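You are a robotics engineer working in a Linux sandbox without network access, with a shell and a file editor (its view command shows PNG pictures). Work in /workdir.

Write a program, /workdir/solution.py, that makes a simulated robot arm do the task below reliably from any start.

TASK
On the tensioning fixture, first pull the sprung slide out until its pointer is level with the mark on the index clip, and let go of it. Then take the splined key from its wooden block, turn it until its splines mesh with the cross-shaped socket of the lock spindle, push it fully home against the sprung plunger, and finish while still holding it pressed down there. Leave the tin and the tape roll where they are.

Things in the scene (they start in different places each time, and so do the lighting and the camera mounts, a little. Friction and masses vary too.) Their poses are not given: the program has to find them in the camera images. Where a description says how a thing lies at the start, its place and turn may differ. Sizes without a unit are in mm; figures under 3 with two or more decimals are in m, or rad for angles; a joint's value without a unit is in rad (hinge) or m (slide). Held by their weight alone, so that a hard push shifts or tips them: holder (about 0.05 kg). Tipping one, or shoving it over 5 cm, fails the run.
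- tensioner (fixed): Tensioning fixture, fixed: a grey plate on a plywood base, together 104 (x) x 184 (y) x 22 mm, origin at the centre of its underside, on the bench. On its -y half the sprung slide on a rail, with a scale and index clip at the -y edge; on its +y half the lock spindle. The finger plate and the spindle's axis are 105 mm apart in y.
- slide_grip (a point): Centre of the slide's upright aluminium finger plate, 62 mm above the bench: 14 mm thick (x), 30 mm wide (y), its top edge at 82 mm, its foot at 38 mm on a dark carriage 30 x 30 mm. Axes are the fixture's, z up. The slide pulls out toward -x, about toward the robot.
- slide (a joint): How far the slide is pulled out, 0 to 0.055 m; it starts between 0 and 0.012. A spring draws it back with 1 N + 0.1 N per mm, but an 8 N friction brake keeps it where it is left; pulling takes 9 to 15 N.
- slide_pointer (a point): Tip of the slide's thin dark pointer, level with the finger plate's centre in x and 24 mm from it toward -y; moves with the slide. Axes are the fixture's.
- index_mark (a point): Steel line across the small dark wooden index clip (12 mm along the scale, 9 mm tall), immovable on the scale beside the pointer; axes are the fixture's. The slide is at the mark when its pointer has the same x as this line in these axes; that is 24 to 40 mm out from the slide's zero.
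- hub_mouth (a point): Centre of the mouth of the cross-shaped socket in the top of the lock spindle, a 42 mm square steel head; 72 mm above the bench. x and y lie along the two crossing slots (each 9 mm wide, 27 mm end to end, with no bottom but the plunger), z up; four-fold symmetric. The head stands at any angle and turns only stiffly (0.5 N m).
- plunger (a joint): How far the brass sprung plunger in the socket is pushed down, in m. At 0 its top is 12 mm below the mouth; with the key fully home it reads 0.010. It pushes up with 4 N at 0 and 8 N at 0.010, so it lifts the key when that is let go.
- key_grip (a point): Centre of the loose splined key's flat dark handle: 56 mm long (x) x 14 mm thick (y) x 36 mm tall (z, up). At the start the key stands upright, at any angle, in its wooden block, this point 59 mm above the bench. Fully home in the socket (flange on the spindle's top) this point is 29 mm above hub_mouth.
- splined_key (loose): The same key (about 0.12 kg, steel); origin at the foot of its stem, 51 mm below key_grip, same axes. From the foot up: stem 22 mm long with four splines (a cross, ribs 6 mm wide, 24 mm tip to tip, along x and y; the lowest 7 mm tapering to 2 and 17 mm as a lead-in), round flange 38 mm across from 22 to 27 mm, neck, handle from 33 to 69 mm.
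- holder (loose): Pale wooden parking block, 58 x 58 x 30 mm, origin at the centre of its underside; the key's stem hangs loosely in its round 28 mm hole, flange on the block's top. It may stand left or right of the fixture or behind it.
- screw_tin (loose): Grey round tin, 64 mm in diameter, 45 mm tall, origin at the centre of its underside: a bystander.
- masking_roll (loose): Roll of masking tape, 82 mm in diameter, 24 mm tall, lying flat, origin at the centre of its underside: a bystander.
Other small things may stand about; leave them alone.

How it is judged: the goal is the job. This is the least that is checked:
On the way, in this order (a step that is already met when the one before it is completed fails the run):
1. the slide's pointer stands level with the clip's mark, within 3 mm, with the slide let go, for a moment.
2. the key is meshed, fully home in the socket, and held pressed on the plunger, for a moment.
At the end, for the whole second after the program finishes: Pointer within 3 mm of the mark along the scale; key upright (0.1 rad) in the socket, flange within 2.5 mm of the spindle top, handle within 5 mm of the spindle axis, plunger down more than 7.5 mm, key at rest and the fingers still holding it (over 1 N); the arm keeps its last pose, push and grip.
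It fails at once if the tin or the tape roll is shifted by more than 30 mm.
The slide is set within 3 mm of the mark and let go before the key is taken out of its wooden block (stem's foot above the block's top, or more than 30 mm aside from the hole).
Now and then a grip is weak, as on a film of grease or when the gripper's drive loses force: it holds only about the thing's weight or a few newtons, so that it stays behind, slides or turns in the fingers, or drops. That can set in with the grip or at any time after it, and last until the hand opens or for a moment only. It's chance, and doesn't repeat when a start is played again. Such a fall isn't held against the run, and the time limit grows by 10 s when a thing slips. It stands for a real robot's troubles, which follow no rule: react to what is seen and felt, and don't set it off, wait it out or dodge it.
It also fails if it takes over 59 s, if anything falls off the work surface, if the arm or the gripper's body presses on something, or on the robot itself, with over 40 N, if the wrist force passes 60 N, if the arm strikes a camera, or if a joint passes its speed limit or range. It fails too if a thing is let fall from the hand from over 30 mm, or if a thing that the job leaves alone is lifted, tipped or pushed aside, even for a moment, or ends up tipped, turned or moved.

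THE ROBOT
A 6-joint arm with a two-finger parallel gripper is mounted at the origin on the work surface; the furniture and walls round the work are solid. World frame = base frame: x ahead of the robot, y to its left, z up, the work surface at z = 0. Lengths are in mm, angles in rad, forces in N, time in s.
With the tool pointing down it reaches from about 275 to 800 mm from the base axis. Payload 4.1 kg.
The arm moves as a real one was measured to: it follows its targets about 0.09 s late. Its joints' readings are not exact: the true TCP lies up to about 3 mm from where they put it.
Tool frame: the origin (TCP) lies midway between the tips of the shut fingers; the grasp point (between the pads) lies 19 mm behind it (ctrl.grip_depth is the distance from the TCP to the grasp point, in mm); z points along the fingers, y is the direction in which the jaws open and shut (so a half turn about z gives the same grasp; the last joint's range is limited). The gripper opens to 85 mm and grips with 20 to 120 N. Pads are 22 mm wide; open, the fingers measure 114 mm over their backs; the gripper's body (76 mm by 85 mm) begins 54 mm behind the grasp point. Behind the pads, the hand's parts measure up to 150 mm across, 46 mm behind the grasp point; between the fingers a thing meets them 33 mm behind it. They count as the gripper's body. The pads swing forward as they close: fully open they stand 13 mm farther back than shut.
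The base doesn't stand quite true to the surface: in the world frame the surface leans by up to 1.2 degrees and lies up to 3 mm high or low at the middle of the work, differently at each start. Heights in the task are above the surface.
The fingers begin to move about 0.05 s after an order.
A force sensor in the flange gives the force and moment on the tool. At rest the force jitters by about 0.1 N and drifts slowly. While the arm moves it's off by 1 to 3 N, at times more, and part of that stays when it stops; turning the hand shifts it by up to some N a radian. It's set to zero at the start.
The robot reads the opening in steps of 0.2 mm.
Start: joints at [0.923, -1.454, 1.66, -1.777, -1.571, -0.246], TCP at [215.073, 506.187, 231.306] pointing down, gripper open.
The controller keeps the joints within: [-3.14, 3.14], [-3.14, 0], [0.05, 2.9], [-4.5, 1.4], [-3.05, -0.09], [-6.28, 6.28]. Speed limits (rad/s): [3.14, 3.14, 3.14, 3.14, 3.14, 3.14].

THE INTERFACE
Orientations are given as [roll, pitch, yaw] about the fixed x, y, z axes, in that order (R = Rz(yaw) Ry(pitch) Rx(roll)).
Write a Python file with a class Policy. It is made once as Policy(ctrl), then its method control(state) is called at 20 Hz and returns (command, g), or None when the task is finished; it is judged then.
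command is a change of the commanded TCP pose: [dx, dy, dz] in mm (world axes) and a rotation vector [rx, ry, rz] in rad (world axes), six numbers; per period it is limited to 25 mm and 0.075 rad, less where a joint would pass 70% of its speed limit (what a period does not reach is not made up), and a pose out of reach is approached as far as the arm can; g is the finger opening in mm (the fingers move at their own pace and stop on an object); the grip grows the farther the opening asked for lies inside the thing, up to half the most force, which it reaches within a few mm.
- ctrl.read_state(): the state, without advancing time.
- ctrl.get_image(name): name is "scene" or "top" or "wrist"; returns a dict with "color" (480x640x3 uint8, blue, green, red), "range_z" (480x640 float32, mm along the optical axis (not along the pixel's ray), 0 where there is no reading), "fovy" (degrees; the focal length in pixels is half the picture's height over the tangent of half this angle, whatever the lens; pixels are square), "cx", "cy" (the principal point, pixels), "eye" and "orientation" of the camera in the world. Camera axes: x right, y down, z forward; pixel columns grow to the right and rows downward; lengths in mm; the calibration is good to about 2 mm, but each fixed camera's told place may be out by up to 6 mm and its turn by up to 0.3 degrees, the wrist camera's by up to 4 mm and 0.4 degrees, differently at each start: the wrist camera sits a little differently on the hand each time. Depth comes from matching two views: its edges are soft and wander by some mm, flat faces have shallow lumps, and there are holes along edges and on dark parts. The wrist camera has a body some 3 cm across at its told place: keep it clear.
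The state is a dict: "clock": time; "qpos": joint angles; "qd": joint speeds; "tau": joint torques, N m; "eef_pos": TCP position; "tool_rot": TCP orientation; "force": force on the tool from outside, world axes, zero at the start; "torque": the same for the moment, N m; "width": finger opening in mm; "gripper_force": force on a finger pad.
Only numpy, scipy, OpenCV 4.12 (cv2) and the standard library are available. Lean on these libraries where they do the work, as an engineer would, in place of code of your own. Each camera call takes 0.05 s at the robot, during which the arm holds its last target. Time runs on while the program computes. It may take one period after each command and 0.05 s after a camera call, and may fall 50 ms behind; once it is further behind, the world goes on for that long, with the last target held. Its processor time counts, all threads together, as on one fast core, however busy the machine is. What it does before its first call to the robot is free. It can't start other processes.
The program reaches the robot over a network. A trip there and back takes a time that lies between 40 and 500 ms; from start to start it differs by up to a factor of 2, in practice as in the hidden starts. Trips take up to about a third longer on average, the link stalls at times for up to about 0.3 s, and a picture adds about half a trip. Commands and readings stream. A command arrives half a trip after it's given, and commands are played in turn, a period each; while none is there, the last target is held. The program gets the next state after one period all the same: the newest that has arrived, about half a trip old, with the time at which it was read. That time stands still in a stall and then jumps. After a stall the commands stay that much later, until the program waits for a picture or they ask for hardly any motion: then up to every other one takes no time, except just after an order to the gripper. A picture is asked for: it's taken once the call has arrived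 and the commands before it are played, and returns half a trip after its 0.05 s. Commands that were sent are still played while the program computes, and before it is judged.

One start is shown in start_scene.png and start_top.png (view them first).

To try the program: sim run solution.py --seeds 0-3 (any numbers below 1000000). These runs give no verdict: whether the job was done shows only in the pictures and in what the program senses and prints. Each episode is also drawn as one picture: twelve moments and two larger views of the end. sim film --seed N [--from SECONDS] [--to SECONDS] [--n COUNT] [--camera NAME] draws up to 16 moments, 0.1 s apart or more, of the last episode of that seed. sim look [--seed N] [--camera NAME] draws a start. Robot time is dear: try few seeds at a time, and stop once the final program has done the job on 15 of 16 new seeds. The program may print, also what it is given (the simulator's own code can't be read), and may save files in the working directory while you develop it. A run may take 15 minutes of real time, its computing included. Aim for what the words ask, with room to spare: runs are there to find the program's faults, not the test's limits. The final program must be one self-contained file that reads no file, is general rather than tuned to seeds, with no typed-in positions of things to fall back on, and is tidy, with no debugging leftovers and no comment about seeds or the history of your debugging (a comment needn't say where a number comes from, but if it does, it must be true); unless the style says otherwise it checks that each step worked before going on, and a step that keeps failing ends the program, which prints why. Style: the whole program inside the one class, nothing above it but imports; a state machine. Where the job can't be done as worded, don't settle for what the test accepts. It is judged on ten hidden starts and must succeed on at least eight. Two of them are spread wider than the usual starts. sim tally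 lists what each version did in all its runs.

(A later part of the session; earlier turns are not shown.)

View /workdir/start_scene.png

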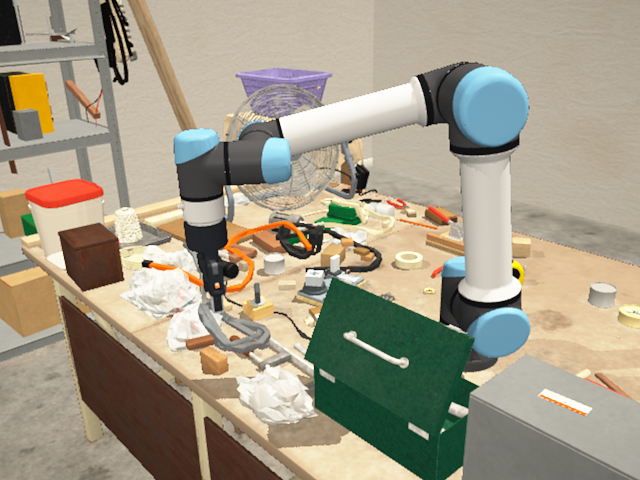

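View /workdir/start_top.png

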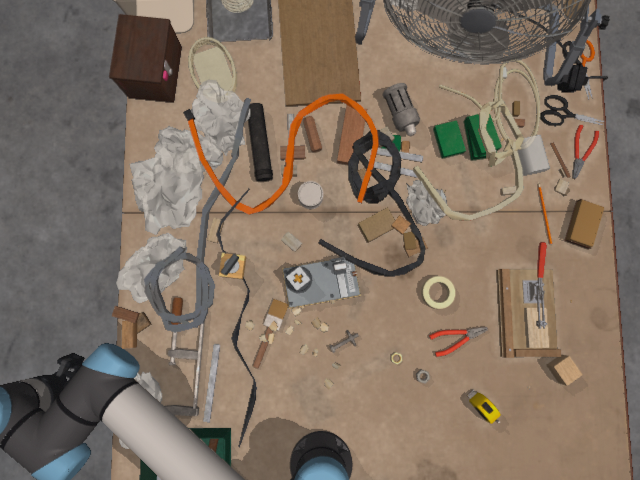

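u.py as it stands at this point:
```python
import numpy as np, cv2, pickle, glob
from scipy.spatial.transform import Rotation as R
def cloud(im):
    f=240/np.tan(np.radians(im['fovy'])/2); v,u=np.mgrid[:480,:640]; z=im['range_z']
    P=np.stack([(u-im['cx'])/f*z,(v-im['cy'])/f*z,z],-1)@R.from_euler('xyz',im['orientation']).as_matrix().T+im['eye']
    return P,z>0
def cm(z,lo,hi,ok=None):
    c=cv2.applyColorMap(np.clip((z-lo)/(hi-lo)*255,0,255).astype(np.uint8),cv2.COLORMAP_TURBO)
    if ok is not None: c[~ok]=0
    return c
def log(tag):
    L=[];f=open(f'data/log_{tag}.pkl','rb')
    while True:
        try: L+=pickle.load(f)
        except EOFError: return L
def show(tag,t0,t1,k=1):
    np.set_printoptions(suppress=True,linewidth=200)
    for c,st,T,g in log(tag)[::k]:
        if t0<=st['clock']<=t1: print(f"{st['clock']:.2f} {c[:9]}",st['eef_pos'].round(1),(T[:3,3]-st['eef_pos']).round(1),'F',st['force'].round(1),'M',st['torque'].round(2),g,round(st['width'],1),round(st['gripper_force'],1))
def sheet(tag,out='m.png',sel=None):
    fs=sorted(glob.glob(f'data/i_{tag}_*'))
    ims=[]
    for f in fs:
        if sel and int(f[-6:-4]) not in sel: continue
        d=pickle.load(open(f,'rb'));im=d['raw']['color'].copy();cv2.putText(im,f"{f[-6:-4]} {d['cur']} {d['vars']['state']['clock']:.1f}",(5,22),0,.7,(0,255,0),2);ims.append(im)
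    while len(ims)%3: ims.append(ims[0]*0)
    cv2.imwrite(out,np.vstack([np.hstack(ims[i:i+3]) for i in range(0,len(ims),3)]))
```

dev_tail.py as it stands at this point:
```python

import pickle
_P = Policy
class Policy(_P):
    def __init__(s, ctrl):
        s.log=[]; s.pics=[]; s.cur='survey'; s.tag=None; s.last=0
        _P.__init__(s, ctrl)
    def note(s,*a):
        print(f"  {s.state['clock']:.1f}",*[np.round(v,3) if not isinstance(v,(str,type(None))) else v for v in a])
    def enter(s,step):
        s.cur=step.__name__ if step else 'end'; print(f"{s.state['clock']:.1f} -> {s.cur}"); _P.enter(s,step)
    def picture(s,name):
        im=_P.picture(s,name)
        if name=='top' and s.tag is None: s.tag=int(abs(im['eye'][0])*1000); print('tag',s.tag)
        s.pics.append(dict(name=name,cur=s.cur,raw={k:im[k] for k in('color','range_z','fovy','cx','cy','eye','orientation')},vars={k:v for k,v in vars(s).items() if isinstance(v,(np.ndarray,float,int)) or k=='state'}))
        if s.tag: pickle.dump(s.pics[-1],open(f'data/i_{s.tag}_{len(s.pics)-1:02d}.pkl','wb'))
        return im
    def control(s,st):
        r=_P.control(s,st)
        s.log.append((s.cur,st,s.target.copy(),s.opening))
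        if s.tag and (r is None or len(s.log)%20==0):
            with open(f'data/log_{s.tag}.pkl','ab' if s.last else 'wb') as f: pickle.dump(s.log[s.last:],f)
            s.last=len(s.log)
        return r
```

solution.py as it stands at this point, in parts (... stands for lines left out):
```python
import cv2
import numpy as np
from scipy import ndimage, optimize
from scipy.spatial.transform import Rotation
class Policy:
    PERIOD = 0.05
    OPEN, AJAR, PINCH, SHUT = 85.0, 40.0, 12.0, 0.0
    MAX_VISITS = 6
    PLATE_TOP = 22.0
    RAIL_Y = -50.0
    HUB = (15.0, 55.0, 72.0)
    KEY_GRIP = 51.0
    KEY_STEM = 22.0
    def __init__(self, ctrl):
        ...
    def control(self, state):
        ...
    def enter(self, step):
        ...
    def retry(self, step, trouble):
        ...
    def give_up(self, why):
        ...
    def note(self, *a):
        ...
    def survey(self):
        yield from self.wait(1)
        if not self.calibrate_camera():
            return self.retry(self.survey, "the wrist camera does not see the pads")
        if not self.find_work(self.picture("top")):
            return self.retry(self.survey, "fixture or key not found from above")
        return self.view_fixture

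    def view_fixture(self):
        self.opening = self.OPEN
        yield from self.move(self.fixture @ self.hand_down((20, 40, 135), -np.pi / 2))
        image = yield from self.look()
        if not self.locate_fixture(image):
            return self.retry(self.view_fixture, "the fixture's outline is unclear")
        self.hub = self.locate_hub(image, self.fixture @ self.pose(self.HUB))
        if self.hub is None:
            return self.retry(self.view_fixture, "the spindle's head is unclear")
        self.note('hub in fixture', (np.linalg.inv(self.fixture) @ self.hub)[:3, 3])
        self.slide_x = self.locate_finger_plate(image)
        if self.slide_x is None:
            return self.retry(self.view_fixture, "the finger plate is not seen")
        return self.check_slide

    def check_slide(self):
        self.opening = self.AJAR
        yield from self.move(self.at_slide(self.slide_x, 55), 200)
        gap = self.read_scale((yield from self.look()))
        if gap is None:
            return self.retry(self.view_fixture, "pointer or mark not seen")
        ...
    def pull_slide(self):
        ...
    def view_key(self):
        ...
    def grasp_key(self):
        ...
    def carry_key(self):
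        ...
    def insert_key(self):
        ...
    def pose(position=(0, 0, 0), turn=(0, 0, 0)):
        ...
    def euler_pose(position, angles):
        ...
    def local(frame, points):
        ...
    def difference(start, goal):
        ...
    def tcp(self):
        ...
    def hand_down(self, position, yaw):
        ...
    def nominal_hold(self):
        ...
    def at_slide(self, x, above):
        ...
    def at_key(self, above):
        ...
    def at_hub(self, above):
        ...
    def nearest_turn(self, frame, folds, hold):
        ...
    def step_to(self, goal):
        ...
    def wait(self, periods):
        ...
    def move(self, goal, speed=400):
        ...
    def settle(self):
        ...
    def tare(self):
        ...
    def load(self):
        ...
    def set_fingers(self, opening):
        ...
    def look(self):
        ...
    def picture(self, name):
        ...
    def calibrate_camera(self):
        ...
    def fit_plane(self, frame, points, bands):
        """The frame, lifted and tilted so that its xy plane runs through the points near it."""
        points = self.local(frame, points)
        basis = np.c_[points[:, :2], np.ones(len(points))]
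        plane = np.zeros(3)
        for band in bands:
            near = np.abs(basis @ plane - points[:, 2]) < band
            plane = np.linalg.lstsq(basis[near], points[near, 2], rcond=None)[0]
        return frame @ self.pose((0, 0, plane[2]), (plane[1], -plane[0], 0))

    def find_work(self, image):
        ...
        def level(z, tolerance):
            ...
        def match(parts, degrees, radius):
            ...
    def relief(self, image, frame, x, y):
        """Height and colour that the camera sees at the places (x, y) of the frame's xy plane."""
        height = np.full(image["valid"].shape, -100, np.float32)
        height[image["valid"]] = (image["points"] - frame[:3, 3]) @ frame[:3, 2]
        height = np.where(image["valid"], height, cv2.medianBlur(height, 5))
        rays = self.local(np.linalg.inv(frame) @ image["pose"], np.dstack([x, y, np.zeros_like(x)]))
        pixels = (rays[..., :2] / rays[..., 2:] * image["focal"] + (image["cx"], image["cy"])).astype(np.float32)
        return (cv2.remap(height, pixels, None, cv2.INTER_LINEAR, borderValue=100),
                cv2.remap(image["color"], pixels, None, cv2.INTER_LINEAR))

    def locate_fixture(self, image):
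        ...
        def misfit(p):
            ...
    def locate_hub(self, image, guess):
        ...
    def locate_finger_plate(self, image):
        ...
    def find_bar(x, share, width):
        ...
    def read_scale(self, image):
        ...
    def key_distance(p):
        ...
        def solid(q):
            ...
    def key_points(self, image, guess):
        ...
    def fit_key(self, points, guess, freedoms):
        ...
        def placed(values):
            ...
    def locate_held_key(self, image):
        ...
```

```bash
cd /workdir; cat > solution.py <<'E'
import cv2
import numpy as np
from scipy import ndimage, optimize
from scipy.spatial.transform import Rotation


class Policy:
    """Sets the slide to the index mark, then seats the splined key and holds it down.

    A state machine. Each state is a generator that yields one command a period
    and returns the next state, or None to end the program:

        survey > view_fixture > check_slide (<> pull_slide) > view_key > grasp_key
               > lift_key > carry_key > press_key > check_seat

    A poor grip leads through release_key, and a lost key through search_key,
    back to view_key. Units are mm, rad, N and s; poses are 4 x 4 matrices.
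    """

    PERIOD = 0.05
    MAX_VISITS = 6                  # entries into one state before giving up
    LAST_REGRIP = 54.0              # no time for a fresh grip on a seated key after this

    # Fixture, in its own frame.
    PLATE_TOP = 22.0
    RAIL_Y = -50.0
    SCALE_TOP = 32.0                # top of the pointer and of the index clip
    SLIDE_GRIP = 65.0
    SLIDE_TOP = 82.0
    HUB = (15.0, 55.0, 72.0)
    PLUNGER_DEPTH = 12.0

    # Key, from its foot.
    KEY_STEM = 22.0
    KEY_GRIP = 51.0
    HANDLE = (56.0, 14.0, 36.0)
    BLOCK_TOP = 30.0

    # Hand and arm.
    OPEN, AJAR, SHUT = 85.0, 40.0, 0.0
    PAD_HALF_WIDTH = 11.0
    OPEN_PAD_BACK = -50.5           # tool z of the pads' rear edge when fully open
    FIRM_GRIP = 30.0
    PRESS = 17.0                    # well over the plunger's 8 N, so that the flange bears
    TRAVEL_HEIGHT = 115.0           # of the TCP above the bench
    HOVER = 35.0                    # of the carried key's foot above the socket
    JOINT_SPEED = 1.8
    JOINT_RANGE = ((-3.0, -3.0, 0.25, -4.3, -2.75), (3.0, -0.15, 2.75, 1.2, -0.4))

    # Height map of the bench.
    MAP_CELL = 3.0
    MAP_CORNER = (0.0, -600.0)
    MAP_SHAPE = (310, 400)

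    def __init__(self, ctrl):
        cv2.setNumThreads(1)
        self.ctrl = ctrl
        self.state = None
        self.target = None          # commanded TCP pose
        self.opening = self.OPEN
        self.force_zero = np.zeros(3)
        self.camera_error = np.zeros(3)
        self.mount = None           # wrist camera in the tool frame
        self.bench = self.fixture = self.hub = self.key = None
        self.scene = None           # height map of everything but the key
        self.slide_x = self.mark_x = None
        self.hold = None            # key in the tool frame
        self.span = None            # width of the key between the pads
        self.holding = False
        self.visits = {}
        self.trouble = ""
        self.activity = self.survey()

    def control(self, state):
        self.state = state
        if self.target is None:
            self.target = self.tcp()
        if self.holding and state["width"] < self.span / 2:
            self.holding = False
            self.key = self.tcp() @ self.hold
            self.enter(self.recover(self.search_key, "the key has left the fingers"))
        while self.activity is not None:
            try:
                return next(self.activity), self.opening
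            except StopIteration as end:
                self.enter(end.value)
        return None

    def enter(self, step):
        self.activity = None
        if step is None:
            return
        name = step.__name__
        self.visits[name] = self.visits.get(name, 0) + 1
        if self.visits[name] > self.MAX_VISITS:
            print(f"Stopped after {self.MAX_VISITS} tries of {name}: {self.trouble}.")
        else:
            self.activity = step()

    def recover(self, step, trouble):
        self.trouble = trouble
        print(f"{self.state['clock']:.1f} s: {trouble}; going to {step.__name__}.")
        return step

    # ------------------------------------------------------------------ states

    def survey(self):
        """Calibrate the wrist camera and find the fixture and the key from above."""
        yield from self.wait(1)
        if not self.calibrate_camera(self.picture("wrist")):
            return self.recover(self.survey, "the wrist camera does not see the pads")
        if not self.find_work(self.picture("top")):
            return self.recover(self.survey, "the fixture or the key is not seen from above")
        return self.view_fixture

    def view_fixture(self):
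        """Measure the fixture, the socket and the slide with the wrist camera."""
        self.opening = self.OPEN
        height = 135 + 10 * self.visits["view_fixture"]
        yield from self.travel(self.fixture @ self.hand_down((18, 32, height), -np.pi / 2))
        image = yield from self.look()
        if not self.locate_fixture(image):
            return self.recover(self.view_fixture, "the fixture's outline is unclear")
        self.hub = self.locate_socket(image, self.fixture @ self.pose(self.HUB))
        self.slide_x = self.locate_finger_plate(image)
        if self.hub is None or self.slide_x is None:
            return self.recover(self.view_fixture, "the socket or the finger plate is unclear")
        return self.check_slide

    def check_slide(self):
        """With the hand clear of the slide, compare the pointer with the mark."""
        self.opening = self.AJAR
        yield from self.move(self.at_slide(55))
        self.read_scale((yield from self.look()))
        if self.mark_x is None:
            return self.recover(self.view_fixture, "the index mark is not seen")
        gap = self.mark_x - self.slide_x
        if abs(gap) > (1.0 if self.visits["check_slide"] < 3 else 1.5):
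            self.trouble = f"the pointer is {abs(gap):.1f} mm off the mark"
            return self.pull_slide
        print(f"Slide set and let go, {abs(gap):.1f} mm off the mark.")
        slide = self.fixture @ self.pose((self.slide_x, self.RAIL_Y, 0))
        self.scene[self.map_disc(slide, 26)] = self.SLIDE_TOP
        return self.view_key

    def pull_slide(self):
        """Grip the finger plate, pull it to the mark and let go."""
        yield from self.move(self.at_slide(40))
        yield from self.move(self.at_slide(0), 120)
        yield from self.tare()
        yield from self.set_fingers(self.SHUT)

        def amiss():
            return abs(self.state["width"] - 14) > 3 or np.linalg.norm(self.load()) > 38

        for _ in range(3):
            pull = self.pose(self.fixture[:3, 0] * (self.mark_x - self.slide_x))
            if not (yield from self.move(pull @ self.target, 35, amiss)):
                yield from self.set_fingers(min(self.state["width"] + 30, self.OPEN))
                yield from self.rise(55)
                return self.recover(self.check_slide, "the slide did not follow the fingers")
            pointer_seen = self.read_scale((yield from self.look()))
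            if not pointer_seen or abs(self.mark_x - self.slide_x) < 0.4:
                break
        yield from self.set_fingers(self.AJAR)
        return self.check_slide

    def view_key(self):
        """Measure the key from close by and choose a grasp."""
        if not self.plan_grasp():
            return self.recover(self.search_key, "the key lies where the hand cannot grasp it")
        upright = self.lean(self.key) < 0.1
        self.opening = self.AJAR if upright else self.OPEN
        yaw = self.yaw_and_tilt(self.at_key(0))[0]
        above = self.handle_centre(self.key) + (0, 0, 46 if upright else 85)
        yield from self.travel(self.hand_down(above, yaw) @ self.pose((-20 if upright else -45, 0, 0)))
        image = yield from self.look()
        points = self.loose_points(image, self.handle_centre(self.key), 45 if upright else 60)
        key, share = self.fit_key(points, [self.key], (0, 1, 2, 5) if upright else range(6))
        if share < 0.7:
            return self.recover(self.search_key, "the key is not where it was expected")
        self.key = key
        if not self.plan_grasp():
            return self.recover(self.search_key, "the key lies where the hand cannot grasp it")
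        return self.grasp_key

    def grasp_key(self):
        """Close the fingers on the key's handle."""
        self.opening = max(self.AJAR, self.span + 14)
        yield from self.move(self.at_key(45))
        if self.lean(self.key) < 0.1:
            yield from self.move(self.at_key(0), 100)
        else:
            yield from self.tare()
            if not (yield from self.feel_way(self.at_key(0), 10)):
                yield from self.move(self.at_key(45))
                return self.recover(self.search_key, "something is in the fingers' way")
        yield from self.tare()
        yield from self.set_fingers(self.SHUT)
        if not self.grip_is_firm():
            return self.recover(self.release_key, "the grip on the key is not firm")
        self.holding = True
        return self.press_key if self.key_in_socket() else self.lift_key

    def lift_key(self):
        """Lift the key a little and see that it has come along."""
        before = self.handle_centre(self.key)[2]
        yield from self.rise(12)
        seen = self.locate_held_key((yield from self.look()))
        risen = self.handle_centre(self.key)[2] - before
        if not seen or risen < 8 or not self.grip_is_firm():
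            yield from self.rise(-np.clip(risen - 1.5, 0, 11))
            return self.recover(self.release_key, "the key did not come up with the hand")
        lowest = min(self.key[2, 3], self.handle_centre(self.key)[2] - self.KEY_GRIP)
        yield from self.rise(max(self.hub[2, 3] + self.HOVER - lowest, 0))
        return self.carry_key

    def carry_key(self):
        """Turn the splines to the slots, measure key and socket in one picture and line them up."""
        self.hub = max(self.socket_twins(), key=lambda hub: self.merit(self.seated(hub, self.hold)))
        hover = self.at_hub(self.HOVER)
        from_above = hover[2, 2] < -0.95
        yield from self.move(hover @ self.pose((-48 if from_above else 0, 0, 0)), 300)
        image = yield from self.look()
        if not self.locate_held_key(image):
            return self.recover(self.carry_key, "the key is not seen clearly in the hand")
        hub = self.locate_socket(image, self.hub) if from_above else None
        self.hub = self.fit_head(image) if hub is None else hub
        yield from self.move(self.at_hub(self.HOVER - 10))
        yield from self.move(self.at_hub(2.5), 70)
        yield from self.tare()
        return self.press_key

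    def press_key(self):
        """Push the key down the socket until it stops, then settle on the holding force."""
        yield from self.feel_way(self.at_hub(1.5 - self.KEY_STEM), 13)
        if (yield from self.feel_way(self.at_hub(-self.KEY_STEM - 8), 13, speed=4)):
            for _ in range(12):
                excess = self.load() @ self.hub[:3, 2] - self.PRESS
                step = np.clip(0.008 * excess, -0.06, 0.15) * self.hub[:3, 2]
                yield self.step_to(self.pose(step) @ self.target)
        return self.check_seat

    def check_seat(self):
        """Finish if the key is seen to be home and felt to be held and pressed."""
        before = self.handle_centre(self.hold)
        image = yield from self.look()
        if not self.locate_held_key(image):
            return self.recover(self.check_seat, "the key is not seen clearly in the hand")
        self.hub = self.fit_head(image)
        gap = self.local(self.hub, self.key[:3, 3])[2] + self.KEY_STEM
        yield from self.wait(3)
        if not self.key_in_socket():
            yield from self.rise(self.HOVER)
            return self.recover(self.carry_key, "the splines have not meshed")
        slipped = np.linalg.norm(self.handle_centre(self.hold) - before) > 2.5 or not self.grip_is_firm()
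        if (slipped or self.lean(self.key) > 0.06) and self.state["clock"] < self.LAST_REGRIP:
            # The plunger is let up first, or it would throw the key out.
            yield from self.rise(max(self.KEY_STEM - self.PLUNGER_DEPTH + 1 - gap, 0), 30)
            self.key = self.hub @ self.pose((0, 0, -self.PLUNGER_DEPTH))
            return self.recover(self.release_key, "the key has slipped in the fingers")
        push = self.load() @ self.hub[:3, 2]
        if gap > 1.5 or push < 11:
            yield from self.rise(2)
            return self.recover(self.press_key, "the key is not pressed fully home")
        print(f"Done: key home (flange gap {gap:.1f} mm), held down with {push:.0f} N.")
        return None

    def release_key(self):
        """Let go of the key where it rests, to take it afresh."""
        self.holding = False
        yield from self.settle()
        yield from self.set_fingers(max(self.AJAR, self.span + 14))
        yield from self.move(self.target @ self.pose((0, 0, -55)), 150)
        return self.view_key

    def search_key(self):
        """Look for the key where it was last known, and on later tries around there."""
        tries = self.visits["search_key"] - 1
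        self.opening = self.OPEN
        place = self.key[:2, 3] + min(tries, 1) * 110 * np.array([np.cos(2.4 * tries), np.sin(2.4 * tries)])
        view = self.hand_down((*place, 210), self.yaw_and_tilt(self.target)[0]) @ self.pose((-25, -15, 0))
        reach = np.linalg.norm(view[:2, 3])
        view[:2, 3] *= np.clip(reach, 320, 720) / reach
        yield from self.travel(view)
        key = self.find_loose_key((yield from self.look()))
        if key is None:
            return self.recover(self.search_key, "the key is not in sight")
        self.key = key
        return self.view_key

    # ---------------------------------------------------------------- geometry

    @staticmethod
    def pose(position=(0, 0, 0), turn=(0, 0, 0)):
        matrix = np.eye(4)
        matrix[:3, :3] = cv2.Rodrigues(np.array(turn, float))[0]
        matrix[:3, 3] = position
        return matrix

    def euler_pose(self, position, angles):
        return self.pose(position, Rotation.from_euler("xyz", angles).as_rotvec())

    def hand_down(self, position, yaw):
        return self.euler_pose(position, (np.pi, 0, yaw))

    @staticmethod
    def local(frame, points):
        return (points - frame[:3, 3]) @ frame[:3, :3]

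    @staticmethod
    def difference(start, goal):
        turn = Rotation.from_matrix(goal[:3, :3] @ start[:3, :3].T).as_rotvec()
        return np.r_[goal[:3, 3] - start[:3, 3], turn]

    @staticmethod
    def yaw_and_tilt(hand):
        """The hand's orientation as a yaw while pointing down, followed by a tilt (rotation vector)."""
        tilt = Rotation.align_vectors(hand[:3, 2], (0, 0, -1))[0]
        x_axis = tilt.inv().apply(hand[:3, 0])
        return np.arctan2(x_axis[1], x_axis[0]), tilt.as_rotvec()

    def tcp(self):
        return self.euler_pose(self.state["eef_pos"], self.state["tool_rot"])

    def lean(self, key):
        return np.arccos(np.clip(key[:3, 2] @ self.fixture[:3, 2], -1, 1))

    def handle_centre(self, key):
        return key[:3, 3] + self.KEY_GRIP * key[:3, 2]

    def key_in_socket(self):
        foot = self.local(self.hub, self.key[:3, 3])
        return np.hypot(foot[0], foot[1]) < 5 and foot[2] < -8

    def socket_twins(self):
        return [self.hub @ self.pose(turn=(0, 0, quarter * np.pi / 2)) for quarter in range(4)]

    def at_slide(self, above):
        height = self.SLIDE_GRIP - self.ctrl.grip_depth + above
        return self.fixture @ self.hand_down((self.slide_x, self.RAIL_Y, height), -np.pi / 2)

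    def at_key(self, back):
        return self.key @ np.linalg.inv(self.hold) @ self.pose((0, 0, -back))

    def at_hub(self, above):
        """The hand's pose that puts the key's foot so far above the socket's mouth."""
        return self.hub @ self.pose((0, 0, above)) @ np.linalg.inv(self.hold)

    def seated(self, hub, hold):
        return hub @ self.pose((0, 0, -self.KEY_STEM)) @ np.linalg.inv(hold)

    # ---------------------------------------------------------------- planning

    @staticmethod
    def arm(hand):
        """Joint angles for a hand pose, and the places of the elbow and the three wrist joints."""
        shoulder, upper, fore, offset, wrist, tool = 162.5, 425.0, 392.2, 133.3, 99.7, 272.8
        third = hand[:3, 3] - tool * hand[:3, 2]
        q1 = np.arctan2(third[1], third[0]) - np.arcsin(min(offset / np.hypot(third[0], third[1]), 1))
        out, side = np.array([np.cos(q1), np.sin(q1), 0]), np.array([-np.sin(q1), np.cos(q1), 0])
        q5 = -np.arccos(np.clip(hand[:3, 2] @ side, -0.9999, 0.9999))
        axis = np.cross(side, hand[:3, 2]) / np.sin(q5)
        second = third - wrist * axis
        first = second - offset * side
        reach, height = first @ out, first[2] - shoulder
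        q3 = np.arccos(np.clip((reach ** 2 + height ** 2 - upper ** 2 - fore ** 2) / (2 * upper * fore), -1, 1))
        q2 = -np.arctan2(height, reach) - np.arctan2(fore * np.sin(q3), upper + fore * np.cos(q3))
        q4 = np.arctan2(-axis @ out, -axis[2]) - q2 - q3
        q6 = np.arctan2(-side @ hand[:3, 0], -side @ hand[:3, 1])
        elbow = upper * np.cos(q2) * out + (0, 0, shoulder - upper * np.sin(q2))
        return np.array([q1, q2, q3, q4, q5, q6]), np.array([elbow, first, second, third])

    def clearance(self, hand):
        """Least room left by hand, camera and wrist (as balls) to the scene and the forearm."""
        joints, places = self.arm(hand)
        if (joints[:5] < self.JOINT_RANGE[0]).any() or (joints[:5] > self.JOINT_RANGE[1]).any():
            return -1000.0
        parts = np.array([(0, -55, -65), (0, 55, -65), (0, 0, -95), (0, 0, -150), self.mount[:3, 3]])
        centres = np.vstack([parts @ hand[:3, :3].T + hand[:3, 3], places[1:]])
        radii = np.array([24, 24, 46, 46, 25, 70, 70, 70])
        forearm = np.linspace(places[0], places[1], 15)
        room = (np.linalg.norm(centres[:5, None] - forearm, axis=2).min(1) - radii[:5] - 55).min()
        for centre, radius in zip(self.local(self.bench, centres), radii):
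            around = centre[:2] + np.mgrid[-1:1:11j, -1:1:11j].reshape(2, -1).T * (radius + 10)
            nearest = np.c_[around, np.minimum(self.scene_height(around), centre[2])]
            room = min(room, np.linalg.norm(nearest - centre, axis=1).min() - radius)
        return room

    def merit(self, hand):
        """Ranks hand poses: enough room first, then little turning from the present pose."""
        return min(self.clearance(hand), 15) - np.linalg.norm(self.difference(self.target, hand)[3:])

    def grasps(self):
        """Hand poses that pinch the key's handle, each with the width between the pads."""
        if self.lean(self.key) < 0.1:
            for yaw in (0, np.pi):
                yield self.key @ self.hand_down((0, 0, self.KEY_GRIP - self.ctrl.grip_depth), yaw), self.HANDLE[1]
            return
        # A fallen key is taken aslant, so that the hand can also stand it up in the socket.
        centre = self.handle_centre(self.key)
        floor = min(centre[2] - np.abs(self.key[2, :3]) @ self.HANDLE / 2, self.key[2, 3])
        for quarter in range(4):
            span, setback = (self.HANDLE[0], 4.5) if quarter % 2 else (self.HANDLE[1], 0.0)
            square = self.key @ self.hand_down((0, 0, self.KEY_GRIP - 2), quarter * np.pi / 2)
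            for slant in np.radians(np.arange(-72, 73, 6)):
                hand = square @ self.pose(turn=(0, slant, 0))
                steepness = -hand[2, 2]
                room = hand[2, 3] - np.abs(hand[2, :2]) @ (self.PAD_HALF_WIDTH, span / 2 + 8) - floor - 2
                if steepness > 0.55 and room > 0:
                    yield hand @ self.pose((0, 0, min(room / steepness, 11) + setback)), span

    def plan_grasp(self):
        """Choose the grasp that leaves most room both at the key and at the socket."""
        best = -np.inf
        for hand, span in self.grasps():
            hold = np.linalg.inv(hand) @ self.key
            room = min(self.clearance(hand), max(self.clearance(self.seated(hub, hold)) for hub in self.socket_twins()))
            steepness = min(-hand[2, 2], -hold[2, 2])
            score = min(room, 15) + 10 * steepness - np.linalg.norm(self.difference(self.target, hand)[3:])
            if score > best and (room > 0 or steepness > 0.99):
                best, self.hold, self.span = score, hold, span
        return best > -np.inf

    # ---------------------------------------------------------- motion and touch

    def step_to(self, goal):
        command = self.difference(self.target, goal)
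        self.target = goal
        return command

    @staticmethod
    def wait(periods):
        for _ in range(periods):
            yield np.zeros(6)

    def move(self, goal, speed=400, abort=None):
        """Move smoothly along a straight line; False if abort() came true on the way."""
        start = self.target
        (yaw, tilt), (goal_yaw, goal_tilt) = self.yaw_and_tilt(start), self.yaw_and_tilt(goal)
        shift = goal[:3, 3] - start[:3, 3]
        turn = (goal_yaw - yaw + np.pi) % (2 * np.pi) - np.pi
        if abs(turn) > 0.3 and abs(self.state["qpos"][5] - turn) > 5:
            turn += 2 * np.pi * np.sign(self.state["qpos"][5])

        def path(share):
            leaning = self.pose(start[:3, 3] + share * shift, tilt + share * (goal_tilt - tilt))
            return leaning @ self.hand_down((0, 0, 0), yaw + share * turn)

        joints = np.unwrap([self.arm(path(share))[0] for share in np.linspace(0, 1, 9)], axis=0)
        length, angle = np.linalg.norm(shift), np.hypot(turn, np.linalg.norm(goal_tilt - tilt))
        steady = max(length / speed, angle / 1.25, 8 * np.abs(np.diff(joints, axis=0)).max() / self.JOINT_SPEED)
        count = int(np.ceil(max(np.pi / 2 * steady, np.sqrt(length / 250), 0.2) / self.PERIOD))
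        for share in (1 - np.cos(np.pi * np.arange(1, count + 1) / count)) / 2:
            if abort is not None and abort():
                return False
            yield self.step_to(path(share))
        return True

    def rise(self, height, speed=400):
        yield from self.move(self.pose(height * self.fixture[:3, 2]) @ self.target, speed)

    def travel(self, goal):
        """Move the empty hand, first rising clear of the work if the way is long."""
        if np.linalg.norm(goal[:2, 3] - self.target[:2, 3]) > 30 and self.target[2, 3] < self.TRAVEL_HEIGHT:
            yield from self.rise(self.TRAVEL_HEIGHT - self.target[2, 3])
        yield from self.move(goal)

    def feel_way(self, goal, limit, speed=10):
        """Creep towards the goal, yielding sideways; False... see below."""
        way = goal[:3, 3] - self.target[:3, 3]
        left = np.linalg.norm(way)
        ahead = way / max(left, 1e-6)
        deadline = self.state["clock"] + 3 + left / 2
        while left > 0:
            load = self.load()
            if -load @ ahead > limit or self.state["clock"] > deadline:
                return True
            # The target's lead over the arm bounds the force that late readings can hide.
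            lead = (self.target[:3, 3] - self.state["eef_pos"]) @ ahead
            advance = np.clip(2.0 - lead, 0, min(speed * self.PERIOD, left))
            sideways = load - (load @ ahead) * ahead
            give = 0.008 * sideways * max(1 - 4 / max(np.linalg.norm(sideways), 1), 0)
            left -= advance
            yield self.step_to(self.pose(advance * ahead + give) @ self.target)
        return False

    def settle(self):
        yield from self.wait(2)
        for _ in range(16):
            lag = np.linalg.norm(self.target[:3, 3] - self.state["eef_pos"])
            if lag < 2 and np.abs(self.state["qd"]).max() < 0.01:
                return
            yield from self.wait(1)
        if np.abs(self.state["qd"]).max() < 0.01 and np.linalg.norm(self.state["force"]) < 10:
            self.target = self.tcp()    # at rest and unloaded: the controller has cut the move short

    def tare(self):
        yield from self.settle()
        self.force_zero = np.array(self.state["force"])

    def load(self):
        return self.state["force"] - self.force_zero

    def set_fingers(self, opening):
        """Order an opening and wait until the fingers have stopped."""
        self.opening = opening
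        start = self.state["clock"]
        width, since = self.state["width"], start + 0.8
        while self.state["clock"] < min(since + 0.15, start + 2.5):
            yield from self.wait(1)
            if abs(self.state["width"] - width) > 0.3:
                width, since = self.state["width"], self.state["clock"]

    def grip_is_firm(self):
        return abs(self.state["width"] - self.span) < 3 and self.state["gripper_force"] > self.FIRM_GRIP

    # ----------------------------------------------------------------- cameras

    def look(self):
        yield from self.settle()
        return self.picture("wrist")

    def picture(self, name):
        """An image with its camera's pose and the world points of its valid pixels."""
        image = dict(self.ctrl.get_image(name))
        camera = self.euler_pose(image["eye"], image["orientation"])
        if name == "wrist":
            camera = camera @ self.pose(-self.camera_error)
        depth = image["range_z"]
        focal = depth.shape[0] / 2 / np.tan(np.radians(image["fovy"]) / 2)
        valid = depth > 0
        rows, cols = np.nonzero(valid)
        rays = np.c_[(cols - image["cx"]) / focal, (rows - image["cy"]) / focal, np.ones(len(rows))]
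        steps = cv2.morphologyEx(cv2.medianBlur(depth, 3), cv2.MORPH_GRADIENT, np.ones((3, 3)))
        image.update(pose=camera, focal=focal, valid=valid, smooth=steps[valid] < 2 + depth[valid] / 60,
                     points=(rays * depth[valid][:, None]) @ camera[:3, :3].T + camera[:3, 3])
        return image

    def relief(self, image, frame, x, y):
        """Height and colour that the camera sees at the places (x, y) of the frame's xy plane."""
        height = np.full(image["valid"].shape, -100, np.float32)
        height[image["valid"]] = (image["points"] - frame[:3, 3]) @ frame[:3, 2]
        height = np.where(image["valid"], height, cv2.medianBlur(height, 5))
        rays = self.local(np.linalg.inv(frame) @ image["pose"], np.dstack([x, y, np.zeros_like(x)]))
        pixels = (rays[..., :2] / rays[..., 2:] * image["focal"] + (image["cx"], image["cy"])).astype(np.float32)
        return (cv2.remap(height, pixels, None, cv2.INTER_LINEAR, borderValue=100),
                cv2.remap(image["color"], pixels, None, cv2.INTER_LINEAR))

    def calibrate_camera(self, image):
        """Correct the wrist camera's place by where it sees three faces of the open pads."""
        x, y, z = self.local(self.tcp(), image["points"]).T
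        half = self.state["width"] / 2
        pads = np.abs(z - self.OPEN_PAD_BACK - 18) < 10
        inner = pads & (np.abs(x) < 5) & (np.abs(y + half) < 7)
        if inner.sum() < 50:
            return False
        dy = np.median(y[inner]) + half
        edges = np.abs(np.abs(y - dy) - half - 3.5) < 2
        side = pads & edges & (np.abs(x - self.PAD_HALF_WIDTH) < 7)
        if side.sum() < 30:
            return False
        dx = np.median(x[side]) - self.PAD_HALF_WIDTH
        rear = edges & (np.abs(x - dx - 7) < 3) & (np.abs(z - self.OPEN_PAD_BACK) < 7)
        if rear.sum() < 20:
            return False
        dz = np.median(z[rear]) - self.OPEN_PAD_BACK
        mount = np.linalg.inv(self.tcp()) @ image["pose"]
        error = mount[:3, :3].T @ (dx, dy, dz)
        self.camera_error = self.camera_error + error
        self.mount = mount @ self.pose(-error)
        return True

    # --------------------------------------------------------- the bench from above

    def fit_plane(self, frame, points, bands):
        """The frame, lifted and tilted so that its xy plane runs through the points near it."""
        points = self.local(frame, points)
        basis = np.c_[points[:, :2], np.ones(len(points))]
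        plane = np.zeros(3)
        for band in bands:
            near = np.abs(basis @ plane - points[:, 2]) < band
            plane = np.linalg.lstsq(basis[near], points[near, 2], rcond=None)[0]
        return frame @ self.pose((0, 0, plane[2]), (plane[1], -plane[0], 0))

    def map_cells(self, places):
        cells = np.rint((places[:, :2] - self.MAP_CORNER) / self.MAP_CELL).astype(int)
        return tuple(np.clip(cells, 0, np.array(self.MAP_SHAPE) - 1).T)

    def map_disc(self, frame, radius):
        places = np.moveaxis(np.indices(self.MAP_SHAPE), 0, -1) * self.MAP_CELL + self.MAP_CORNER
        return np.linalg.norm(places - self.local(self.bench, frame[:3, 3])[:2], axis=2) < radius

    def scene_height(self, places):
        return self.scene[self.map_cells(places)]

    def match(self, parts, degrees, size):
        """Score and pose of the place on the map where each part's region best covers its evidence."""
        u, v = np.mgrid[-size:size + 1, -size:size + 1] * self.MAP_CELL
        best = (0.0, None)
        for yaw in np.radians(degrees):
            x, y = np.cos(yaw) * u + np.sin(yaw) * v, np.cos(yaw) * v - np.sin(yaw) * u
            score = 1.0
            for evidence, region in parts:
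                kernel = region(x, y).astype(np.float32)
                score = score * cv2.filter2D(evidence.astype(np.float32), -1, kernel / kernel.sum(),
                                             borderType=cv2.BORDER_CONSTANT)
            if score.max() > best[0]:
                place = self.MAP_CELL * np.array(np.unravel_index(score.argmax(), score.shape)) + self.MAP_CORNER
                best = (score.max(), self.bench @ self.pose((*place, 0), (0, 0, yaw)))
        return best

    def find_work(self, image):
        """Map the bench and place the fixture and the key roughly by their heights and colours."""
        sample = image["points"][::7]
        reach = np.hypot(sample[:, 0], sample[:, 1])
        self.bench = self.fit_plane(np.eye(4), sample[(reach > 200) & (reach < 850)], (30, 12, 8, 6, 5, 4, 4))
        points = self.local(self.bench, image["points"])
        used = np.flatnonzero(points[:, 2] < 260)
        used = used[np.argsort(points[used, 2])]
        source = np.full(self.MAP_SHAPE, -1)
        source[self.map_cells(points[used])] = used
        source = source[tuple(ndimage.distance_transform_edt(source < 0, return_indices=True)[1])]
        height = points[source, 2]
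        hue, saturation, value = cv2.split(cv2.cvtColor(image["color"][image["valid"]][source], cv2.COLOR_BGR2HSV))
        dark = value < 0.8 * np.median(value[np.abs(height) < 5])
        wood = (hue > 6) & (hue < 34) & (saturation > 60)

        def level(z, tolerance):
            return np.abs(height - z) < tolerance

        fixture_score, self.fixture = self.match([
            (level(24, 8), lambda x, y: (abs(x) < 50) & (abs(y) < 90)),
            (level(68, 12), lambda x, y: np.hypot(x - self.HUB[0], y - self.HUB[1]) < 21),
            (level(78, 13), lambda x, y: (abs(x - 24) < 16) & (abs(y - self.RAIL_Y) < 16)),
        ], np.arange(-60, 61, 5), 36)
        key_score, block = self.match([
            (level(74, 10) * (0.3 + 0.7 * dark), lambda x, y: (abs(x) < 27) & (abs(y) < 6)),
            (level(32, 9), lambda x, y: (np.hypot(x, y) < 30) & (abs(y) > 11)),
            (level(30, 9) * (0.3 + 0.7 * wood), lambda x, y: (abs(np.hypot(x, y) - 27) < 7) & (abs(y) > 10)),
        ], np.arange(0, 180, 10), 12)
        if min(fixture_score, key_score) < 0.08:
            return False
        self.key = block @ self.pose((0, 0, self.BLOCK_TOP - self.KEY_STEM))
        on_block = self.map_disc(block, 38)
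        height[on_block] = np.minimum(height[on_block], self.BLOCK_TOP)
        self.scene = ndimage.maximum_filter(ndimage.median_filter(height, 3), 5)
        return True

    # ------------------------------------------------------------- the fixture

    def locate_fixture(self, image):
        """Refine the fixture's pose by its plate's face and outline; the map moves along with it."""
        top = self.fixture @ self.pose((0, 0, self.PLATE_TOP))
        points = image["points"][::3]
        points = points[(np.abs(self.local(top, points)) < (42, 82, 14)).all(1)]
        if len(points) < 1000:
            return False
        top = top @ self.pose((0, 0, np.median(self.local(top, points)[:, 2])))
        top = self.fit_plane(top, points, (4, 2, 1.5, 1.5))
        x, y = np.mgrid[-75:75:0.5, -115:115:0.5]
        height, _ = self.relief(image, top, x, y)
        rim = ((np.abs(height) < 2.5) & ndimage.binary_dilation(height < -2.5)
               & ndimage.binary_dilation(height < -10, iterations=8))
        outline = np.c_[x[rim], y[rim], np.zeros(rim.sum())]
        if len(outline) < 300:
            return False

        def misfit(p):
            q = self.local(self.pose((p[0], p[1], 0), (0, 0, p[2])), outline)
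            return np.maximum(np.abs(q[:, 0]) - 49, np.abs(q[:, 1]) - 89) - p[3]

        p = np.zeros(4)
        for scale in (10, 2, 0.5):
            p = optimize.least_squares(misfit, p, loss="cauchy", f_scale=scale, x_scale=(1, 1, 0.01, 1)).x
        fixture = top @ self.pose((p[0], p[1], -self.PLATE_TOP), (0, 0, p[2]))
        self.bench = fixture @ self.pose(turn=(0, 0, -p[2])) @ np.linalg.inv(self.fixture) @ self.bench
        self.key = self.pose(fixture[:3, 3] - self.fixture[:3, 3]) @ self.key
        self.fixture = fixture
        return (np.abs(misfit(p)) < 1).sum() > 350 and abs(p[3]) < 2.5

    def locate_socket(self, image, guess):
        """Pose of the socket's mouth from the spindle's square top, seen from above, or None."""
        q = self.local(guess, image["points"])
        face = (np.hypot(q[:, 0], q[:, 1]) < 24) & (np.abs(q[:, 2]) < 5)
        if face.sum() < 500:
            return None
        mouth = guess @ self.pose((0, 0, np.median(q[face, 2])))
        cell = 0.25
        x, y = np.mgrid[-40:40:cell, -40:40:cell]
        height, _ = self.relief(image, mouth, x, y)
        labels, _ = ndimage.label(np.abs(height) < 3)
        top = labels == np.bincount(labels[labels > 0], minlength=2).argmax()
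        head = ndimage.binary_fill_holes(top)
        if not (1550 < head.sum() * cell ** 2 < 1950 and 250 < (head & ~top).sum() * cell ** 2 < 550):
            return None
        place = x + 1j * y
        centre = place[head].mean()
        yaw = np.angle(-np.sum((place[top] - centre) ** 4)) / 4     # the fourth moment points at the corners
        return mouth @ self.pose((centre.real, centre.imag, 0), (0, 0, yaw))

    def fit_head(self, image):
        """The socket's pose, shifted to fit what is seen of the spindle's head from any side."""
        points = image["points"][image["smooth"]]
        points = points[(np.abs(self.local(self.hub, points) + (0, 0, 7)) < (28, 28, 11)).all(1)]
        points = points[self.key_distance(self.local(self.key, points)) > 2]
        q = self.local(self.hub, points[::len(points) // 1200 + 1])
        q = q[np.hypot(q[:, 0], q[:, 1]) > 16]
        if len(q) < 100:
            return self.hub
        fit = optimize.least_squares(lambda p: np.r_[self.solid(np.abs(q - p + (0, 0, 30)) - (21, 21, 30)), p / 2],
                                     np.zeros(3), loss="soft_l1", max_nfev=20)
        return self.hub @ self.pose(fit.x)

    @staticmethod
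    def find_bar(x, mask, width):
        """Centre of the bar of about that width that crosses the strip, or None."""
        x, share = x[:, 0], mask.mean(1)
        cell = x[1] - x[0]
        cover = ndimage.uniform_filter1d(share, int(width / cell) | 1, mode="constant")
        near = np.abs(x - x[cover.argmax()]) < width / 2 + 2
        if cover.max() < 0.4 or share[near].sum() * cell > width + 2:
            return None
        return np.average(x[near], weights=share[near])

    def locate_finger_plate(self, image):
        x, y = np.mgrid[-45:45:0.25, -62:-52:0.5]
        height, _ = self.relief(image, self.fixture @ self.pose((0, 0, self.SLIDE_TOP)), x, y)
        return self.find_bar(x, np.abs(height) < 3, 14)

    def read_scale(self, image):
        """Update the x of the mark and of the slide; True if the pointer itself was seen."""
        x, y = np.mgrid[-40:40:0.25, -88:-68:0.5]
        height, colour = self.relief(image, self.fixture @ self.pose((0, 0, self.SCALE_TOP)), x, y)
        blue, _, red = cv2.split(colour.astype(np.float32))
        brown = red - blue > 0.35 * (red + 5)
        clip_strip, pointer_strip = y[0] < -81, y[0] >= -72
        clip = self.find_bar(x, (brown & (height > -6))[:, clip_strip], 12)
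        if clip is None:
            mark = self.find_bar(x, (np.abs(height) < 3)[:, clip_strip], 12)
        else:
            line = self.find_bar(x, (~brown & (np.abs(x - clip) < 3.5))[:, clip_strip], 2)
            mark = clip if line is None else line
        if mark is not None:
            self.mark_x = mark
        plate = self.locate_finger_plate(image)
        if plate is None:
            plate = self.local(self.fixture, self.state["eef_pos"])[0]
        pointer = self.find_bar(x, ((np.abs(height) < 5) & (np.abs(x - plate) < 5))[:, pointer_strip], 2)
        seen = pointer is not None and abs(pointer - plate) < 2
        self.slide_x = pointer if seen else plate
        return seen

    # ----------------------------------------------------------------- the key

    @staticmethod
    def solid(excess):
        """Signed distance from a box, given how far each coordinate exceeds its half size."""
        return np.linalg.norm(np.maximum(excess, 0), axis=1) + np.minimum(excess.max(1), 0)

    def key_distance(self, p):
        """Signed distance of points in the key's frame from its surface."""
        radius, across = np.hypot(p[:, 0], p[:, 1]), np.abs(p[:, :2])
        handle = self.solid(np.abs(p - (0, 0, self.KEY_GRIP)) - np.array(self.HANDLE) / 2 + 5) - 5
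        flange = self.solid(np.column_stack([radius - 19, np.abs(p[:, 2] - 24.5) - 2.5]))
        stem = self.solid(np.column_stack([across.max(1) - 12, across.min(1) - 3, np.abs(p[:, 2] - 12) - 11]))
        return np.minimum(np.minimum(handle, flange), stem)

    def loose_points(self, image, centre, radius):
        """The wrist camera's points near a place that belong neither to the mapped scene nor to the hand."""
        points = image["points"][image["smooth"]]
        points = points[np.linalg.norm(points - centre, axis=1) < radius]
        x, y, z = self.local(image["pose"] @ np.linalg.inv(self.mount), points).T
        hand = (z < -46) | ((z < 2) & (np.abs(x) < 18) & (np.abs(y) > self.state["width"] / 2 - 2))
        places = self.local(self.bench, points)
        return points[~hand & (places[:, 2] > self.scene_height(places) + 6)]

    def fit_key(self, points, guesses, freedoms):
        """The key's pose that fits best from the guesses, and the share of the points that it explains.

        freedoms lists what may change: 0-2 are shifts along the key's axes, 3-5 turns about them.
        """
        if len(points) < 200:
            return None, 0.0
        freedoms = list(freedoms)
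        grip, foot = self.pose((0, 0, self.KEY_GRIP)), self.pose((0, 0, -self.KEY_GRIP))

        def refine(guess, count, scale):
            sample = points[::len(points) // count + 1]

            def placed(values):
                change = np.zeros(6)
                change[freedoms] = values
                return guess @ grip @ self.pose(change[:3], change[3:] / 30) @ foot

            def misfit(values):
                return np.r_[self.key_distance(self.local(placed(values), sample)), values / 10]

            fit = optimize.least_squares(misfit, np.zeros(len(freedoms)), loss="cauchy", f_scale=scale,
                                         x_scale=scale, max_nfev=15, ftol=1e-3)
            return fit.cost, placed(fit.x)

        _, key = min((refine(guess, 200, 3.0) for guess in guesses), key=lambda result: result[0])
        for scale in (2.0, 0.7):
            _, key = refine(key, 900, scale)
        return key, np.mean(np.abs(self.key_distance(self.local(key, points))) < 2)

    def locate_held_key(self, image):
        """Measure how the key sits in the fingers; False if it cannot be made out."""
        hand = image["pose"] @ np.linalg.inv(self.mount)
        points = self.local(hand, self.loose_points(image, hand[:3, 3], 65))
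        freedoms = (0, 1, 2, 4) if self.span == self.HANDLE[1] else (0, 1, 2, 3)
        hold, share = self.fit_key(points, [self.hold], freedoms)
        if share < 0.9:
            slipped = [self.pose(-drop * hand[2, :3], (0, swing, 0)) @ self.hold
                       for drop in (-25, -10, 0, 12, 25) for swing in (-0.4, 0, 0.4)]
            hold, share = max((hold, share), self.fit_key(points, slipped, freedoms), key=lambda fit: fit[1])
        if share < 0.7:
            return False
        self.hold, self.key = hold, hand @ hold
        return True

    def find_loose_key(self, image):
        """Pose of the key among the things that were not there at the survey, or None."""
        points = self.loose_points(image, self.key[:3, 3], 400)
        cells = self.map_cells(self.local(self.bench, points))
        taken = np.zeros(self.MAP_SHAPE, bool)
        taken[cells] = True
        blobs = ndimage.label(ndimage.binary_dilation(ndimage.binary_opening(taken), iterations=3))[0][cells]
        sizes = np.bincount(blobs[blobs > 0], minlength=1)
        # Upright, on the handle's flat and the flange, on the handle's end, on the stem and the flange.
        postures = [self.pose(turn=turn) for turn in ((0, 0, 0), (1.85, 0, 0), (0, np.pi / 2, 0), (1.15, 0, 0))]
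        for blob in np.argsort(-sizes)[:3]:
            if sizes[blob] < 300:
                break
            cloud = points[blobs == blob]
            sample = cloud[::len(cloud) // 150 + 1]
            guesses = []
            for posture in postures:
                options = [self.pose(cloud.mean(0) - (0, 0, sunk), (0, 0, yaw)) @ posture @ self.pose((0, 0, -43))
                           for yaw in np.radians(np.arange(0, 360, 15)) for sunk in (7, 22)]
                options.sort(key=lambda key: np.abs(self.key_distance(self.local(key, sample))).mean())
                guesses += options[:3]
            key, share = self.fit_key(cloud, guesses, range(6))
            if share > 0.75:
                return key
        return None
E
python3 - <<'E'
s=open('/workdir/solution.py').read()
s=s.replace('"""Creep towards the goal, yielding sideways; False... see below."""','"""Creep towards the goal, yielding to side forces; True if something stops the hand first."""')
s=s.replace('if not (yield from self.feel_way(self.at_key(0), 10)):','if (yield from self.feel_way(self.at_key(0), 10)):')
open('/workdir/solution.py','w').write(s)
E
cat >> dev_tail.py <<'E'
    def fit_key(s,p,g,f):
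        k,sh=_P.fit_key(s,p,g,f); s.note('fit_key',len(p),len(g),sh,None if k is None else s.difference(g[0],k) if len(g)==1 else np.r_[k[:3,3],k[:3,2]]); return k,sh
    def match(s,*a):
        r=_P.match(s,*a); s.note('match',r[0],r[1][:3,3]); return r
    def read_scale(s,im):
        r=_P.read_scale(s,im); s.note('scale',str(r),s.slide_x,s.mark_x); return r
    def locate_socket(s,im,g):
        r=_P.locate_socket(s,im,g); s.note('socket',None if r is None else s.difference(g,r)); return r
    def fit_head(s,im):
        r=_P.fit_head(s,im); s.note('head',s.difference(s.hub,r)[:3],'foot',s.local(r,s.key[:3,3]),'lean',s.lean(s.key),'load',s.load()); return r
E
cat > off.py <<'E'
from u import *
import time
np.set_printoptions(suppress=True,linewidth=200,precision=3)
src=open('solution.py').read()+open('dev_tail.py').read().replace("if s.tag: pickle.dump","if 0: pickle.dump")
exec(src)
class C:
    grip_depth=18.7
    def get_image(s,n): return s.im
def load(tag,i):
    d=pickle.load(open(f'data/i_{tag}_{i:02d}.pkl','rb'));c=C();c.im=d['raw'];p=Policy(c);vars(p).update(d['vars']);return p,p.picture(d['name'])
E
python3 -c "
from off import *
p,im=load(378306,1)
for c,st,T,g in log(378306)[::80]: print(p.arm(p.euler_pose(st['eef_pos'],st['tool_rot']))[0]-st['qpos'], p.yaw_and_tilt(T))
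print(p.yaw_and_tilt(p.hand_down((0,0,0),1)))
for fn in sorted(glob.glob('data/p0*')):
    d=pickle.load(open(fn,'rb'));p.ctrl.im=d['top'];p.find_work(p.picture('top'))
"
cat solution.py dev_tail.py > dev.py
```

```text
[ 0.001  0.001 -0.001 -0.     0.     0.001] (np.float64(1.1690040002533313), array([-0.,  0.,  0.]))
[ 0.002  0.001 -0.001 -0.     0.     0.002] (np.float64(-1.6800646880430303), array([ 0.014, -0.004,  0.   ]))
[ 0.002  0.001 -0.001  0.     0.     0.002] (np.float64(-1.7293439184238626), array([ 0.01, -0.  ,  0.  ]))
[ 0.001  0.001 -0.001  0.    -0.    -6.282] (np.float64(-3.136960393312288), array([ 0.015, -0.005,  0.   ]))
[ 0.001  0.001 -0.001  0.    -0.     0.001] (np.float64(-3.0725650923217502), array([ 0.01 , -0.005,  0.   ]))
[ 0.002  0.001 -0.001  0.    -0.     0.002] (np.float64(-3.055712370411248), array([ 0.01 , -0.006,  0.   ]))
[ 0.002  0.001 -0.001  0.    -0.     0.002] (np.float64(-3.055712370411248), array([ 0.01 , -0.006,  0.   ]))
(np.float64(1.0), array([-0., -0.,  0.]))
  0.0 match 0.292 [ 452.929 -105.009   -5.216]
  0.0 match 0.539 [407.929 218.991  -5.279]
  0.0 match 0.251 [441.     33.002  -5.235]
  0.0 match 0.614 [447.004 287.962  -0.747]
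  0.0 match 0.264 [440.998 -87.006   0.883]
  0.0 match 0.533 [488.987 191.955   5.687]
  0.0 match 0.28 [440.95   41.937   0.424]
  0.0 match 0.571 [452.922 251.902   4.356]
  0.0 match 0.281 [455.998 -62.99    6.444]
  0.0 match 0.592 [638.998 -41.989   6.335]
  0.0 match 0.273 [ 422.965 -134.996    5.62 ]
  0.0 match 0.651 [359.974 216.003   6.917]
  0.0 match 0.276 [437.953   2.991  -2.009]
  0.0 match 0.627 [ 461.954 -171.009   -1.885]
  0.0 match 0.248 [431.932  51.011   2.711]
  0.0 match 0.702 [464.931 237.011   2.632]
```

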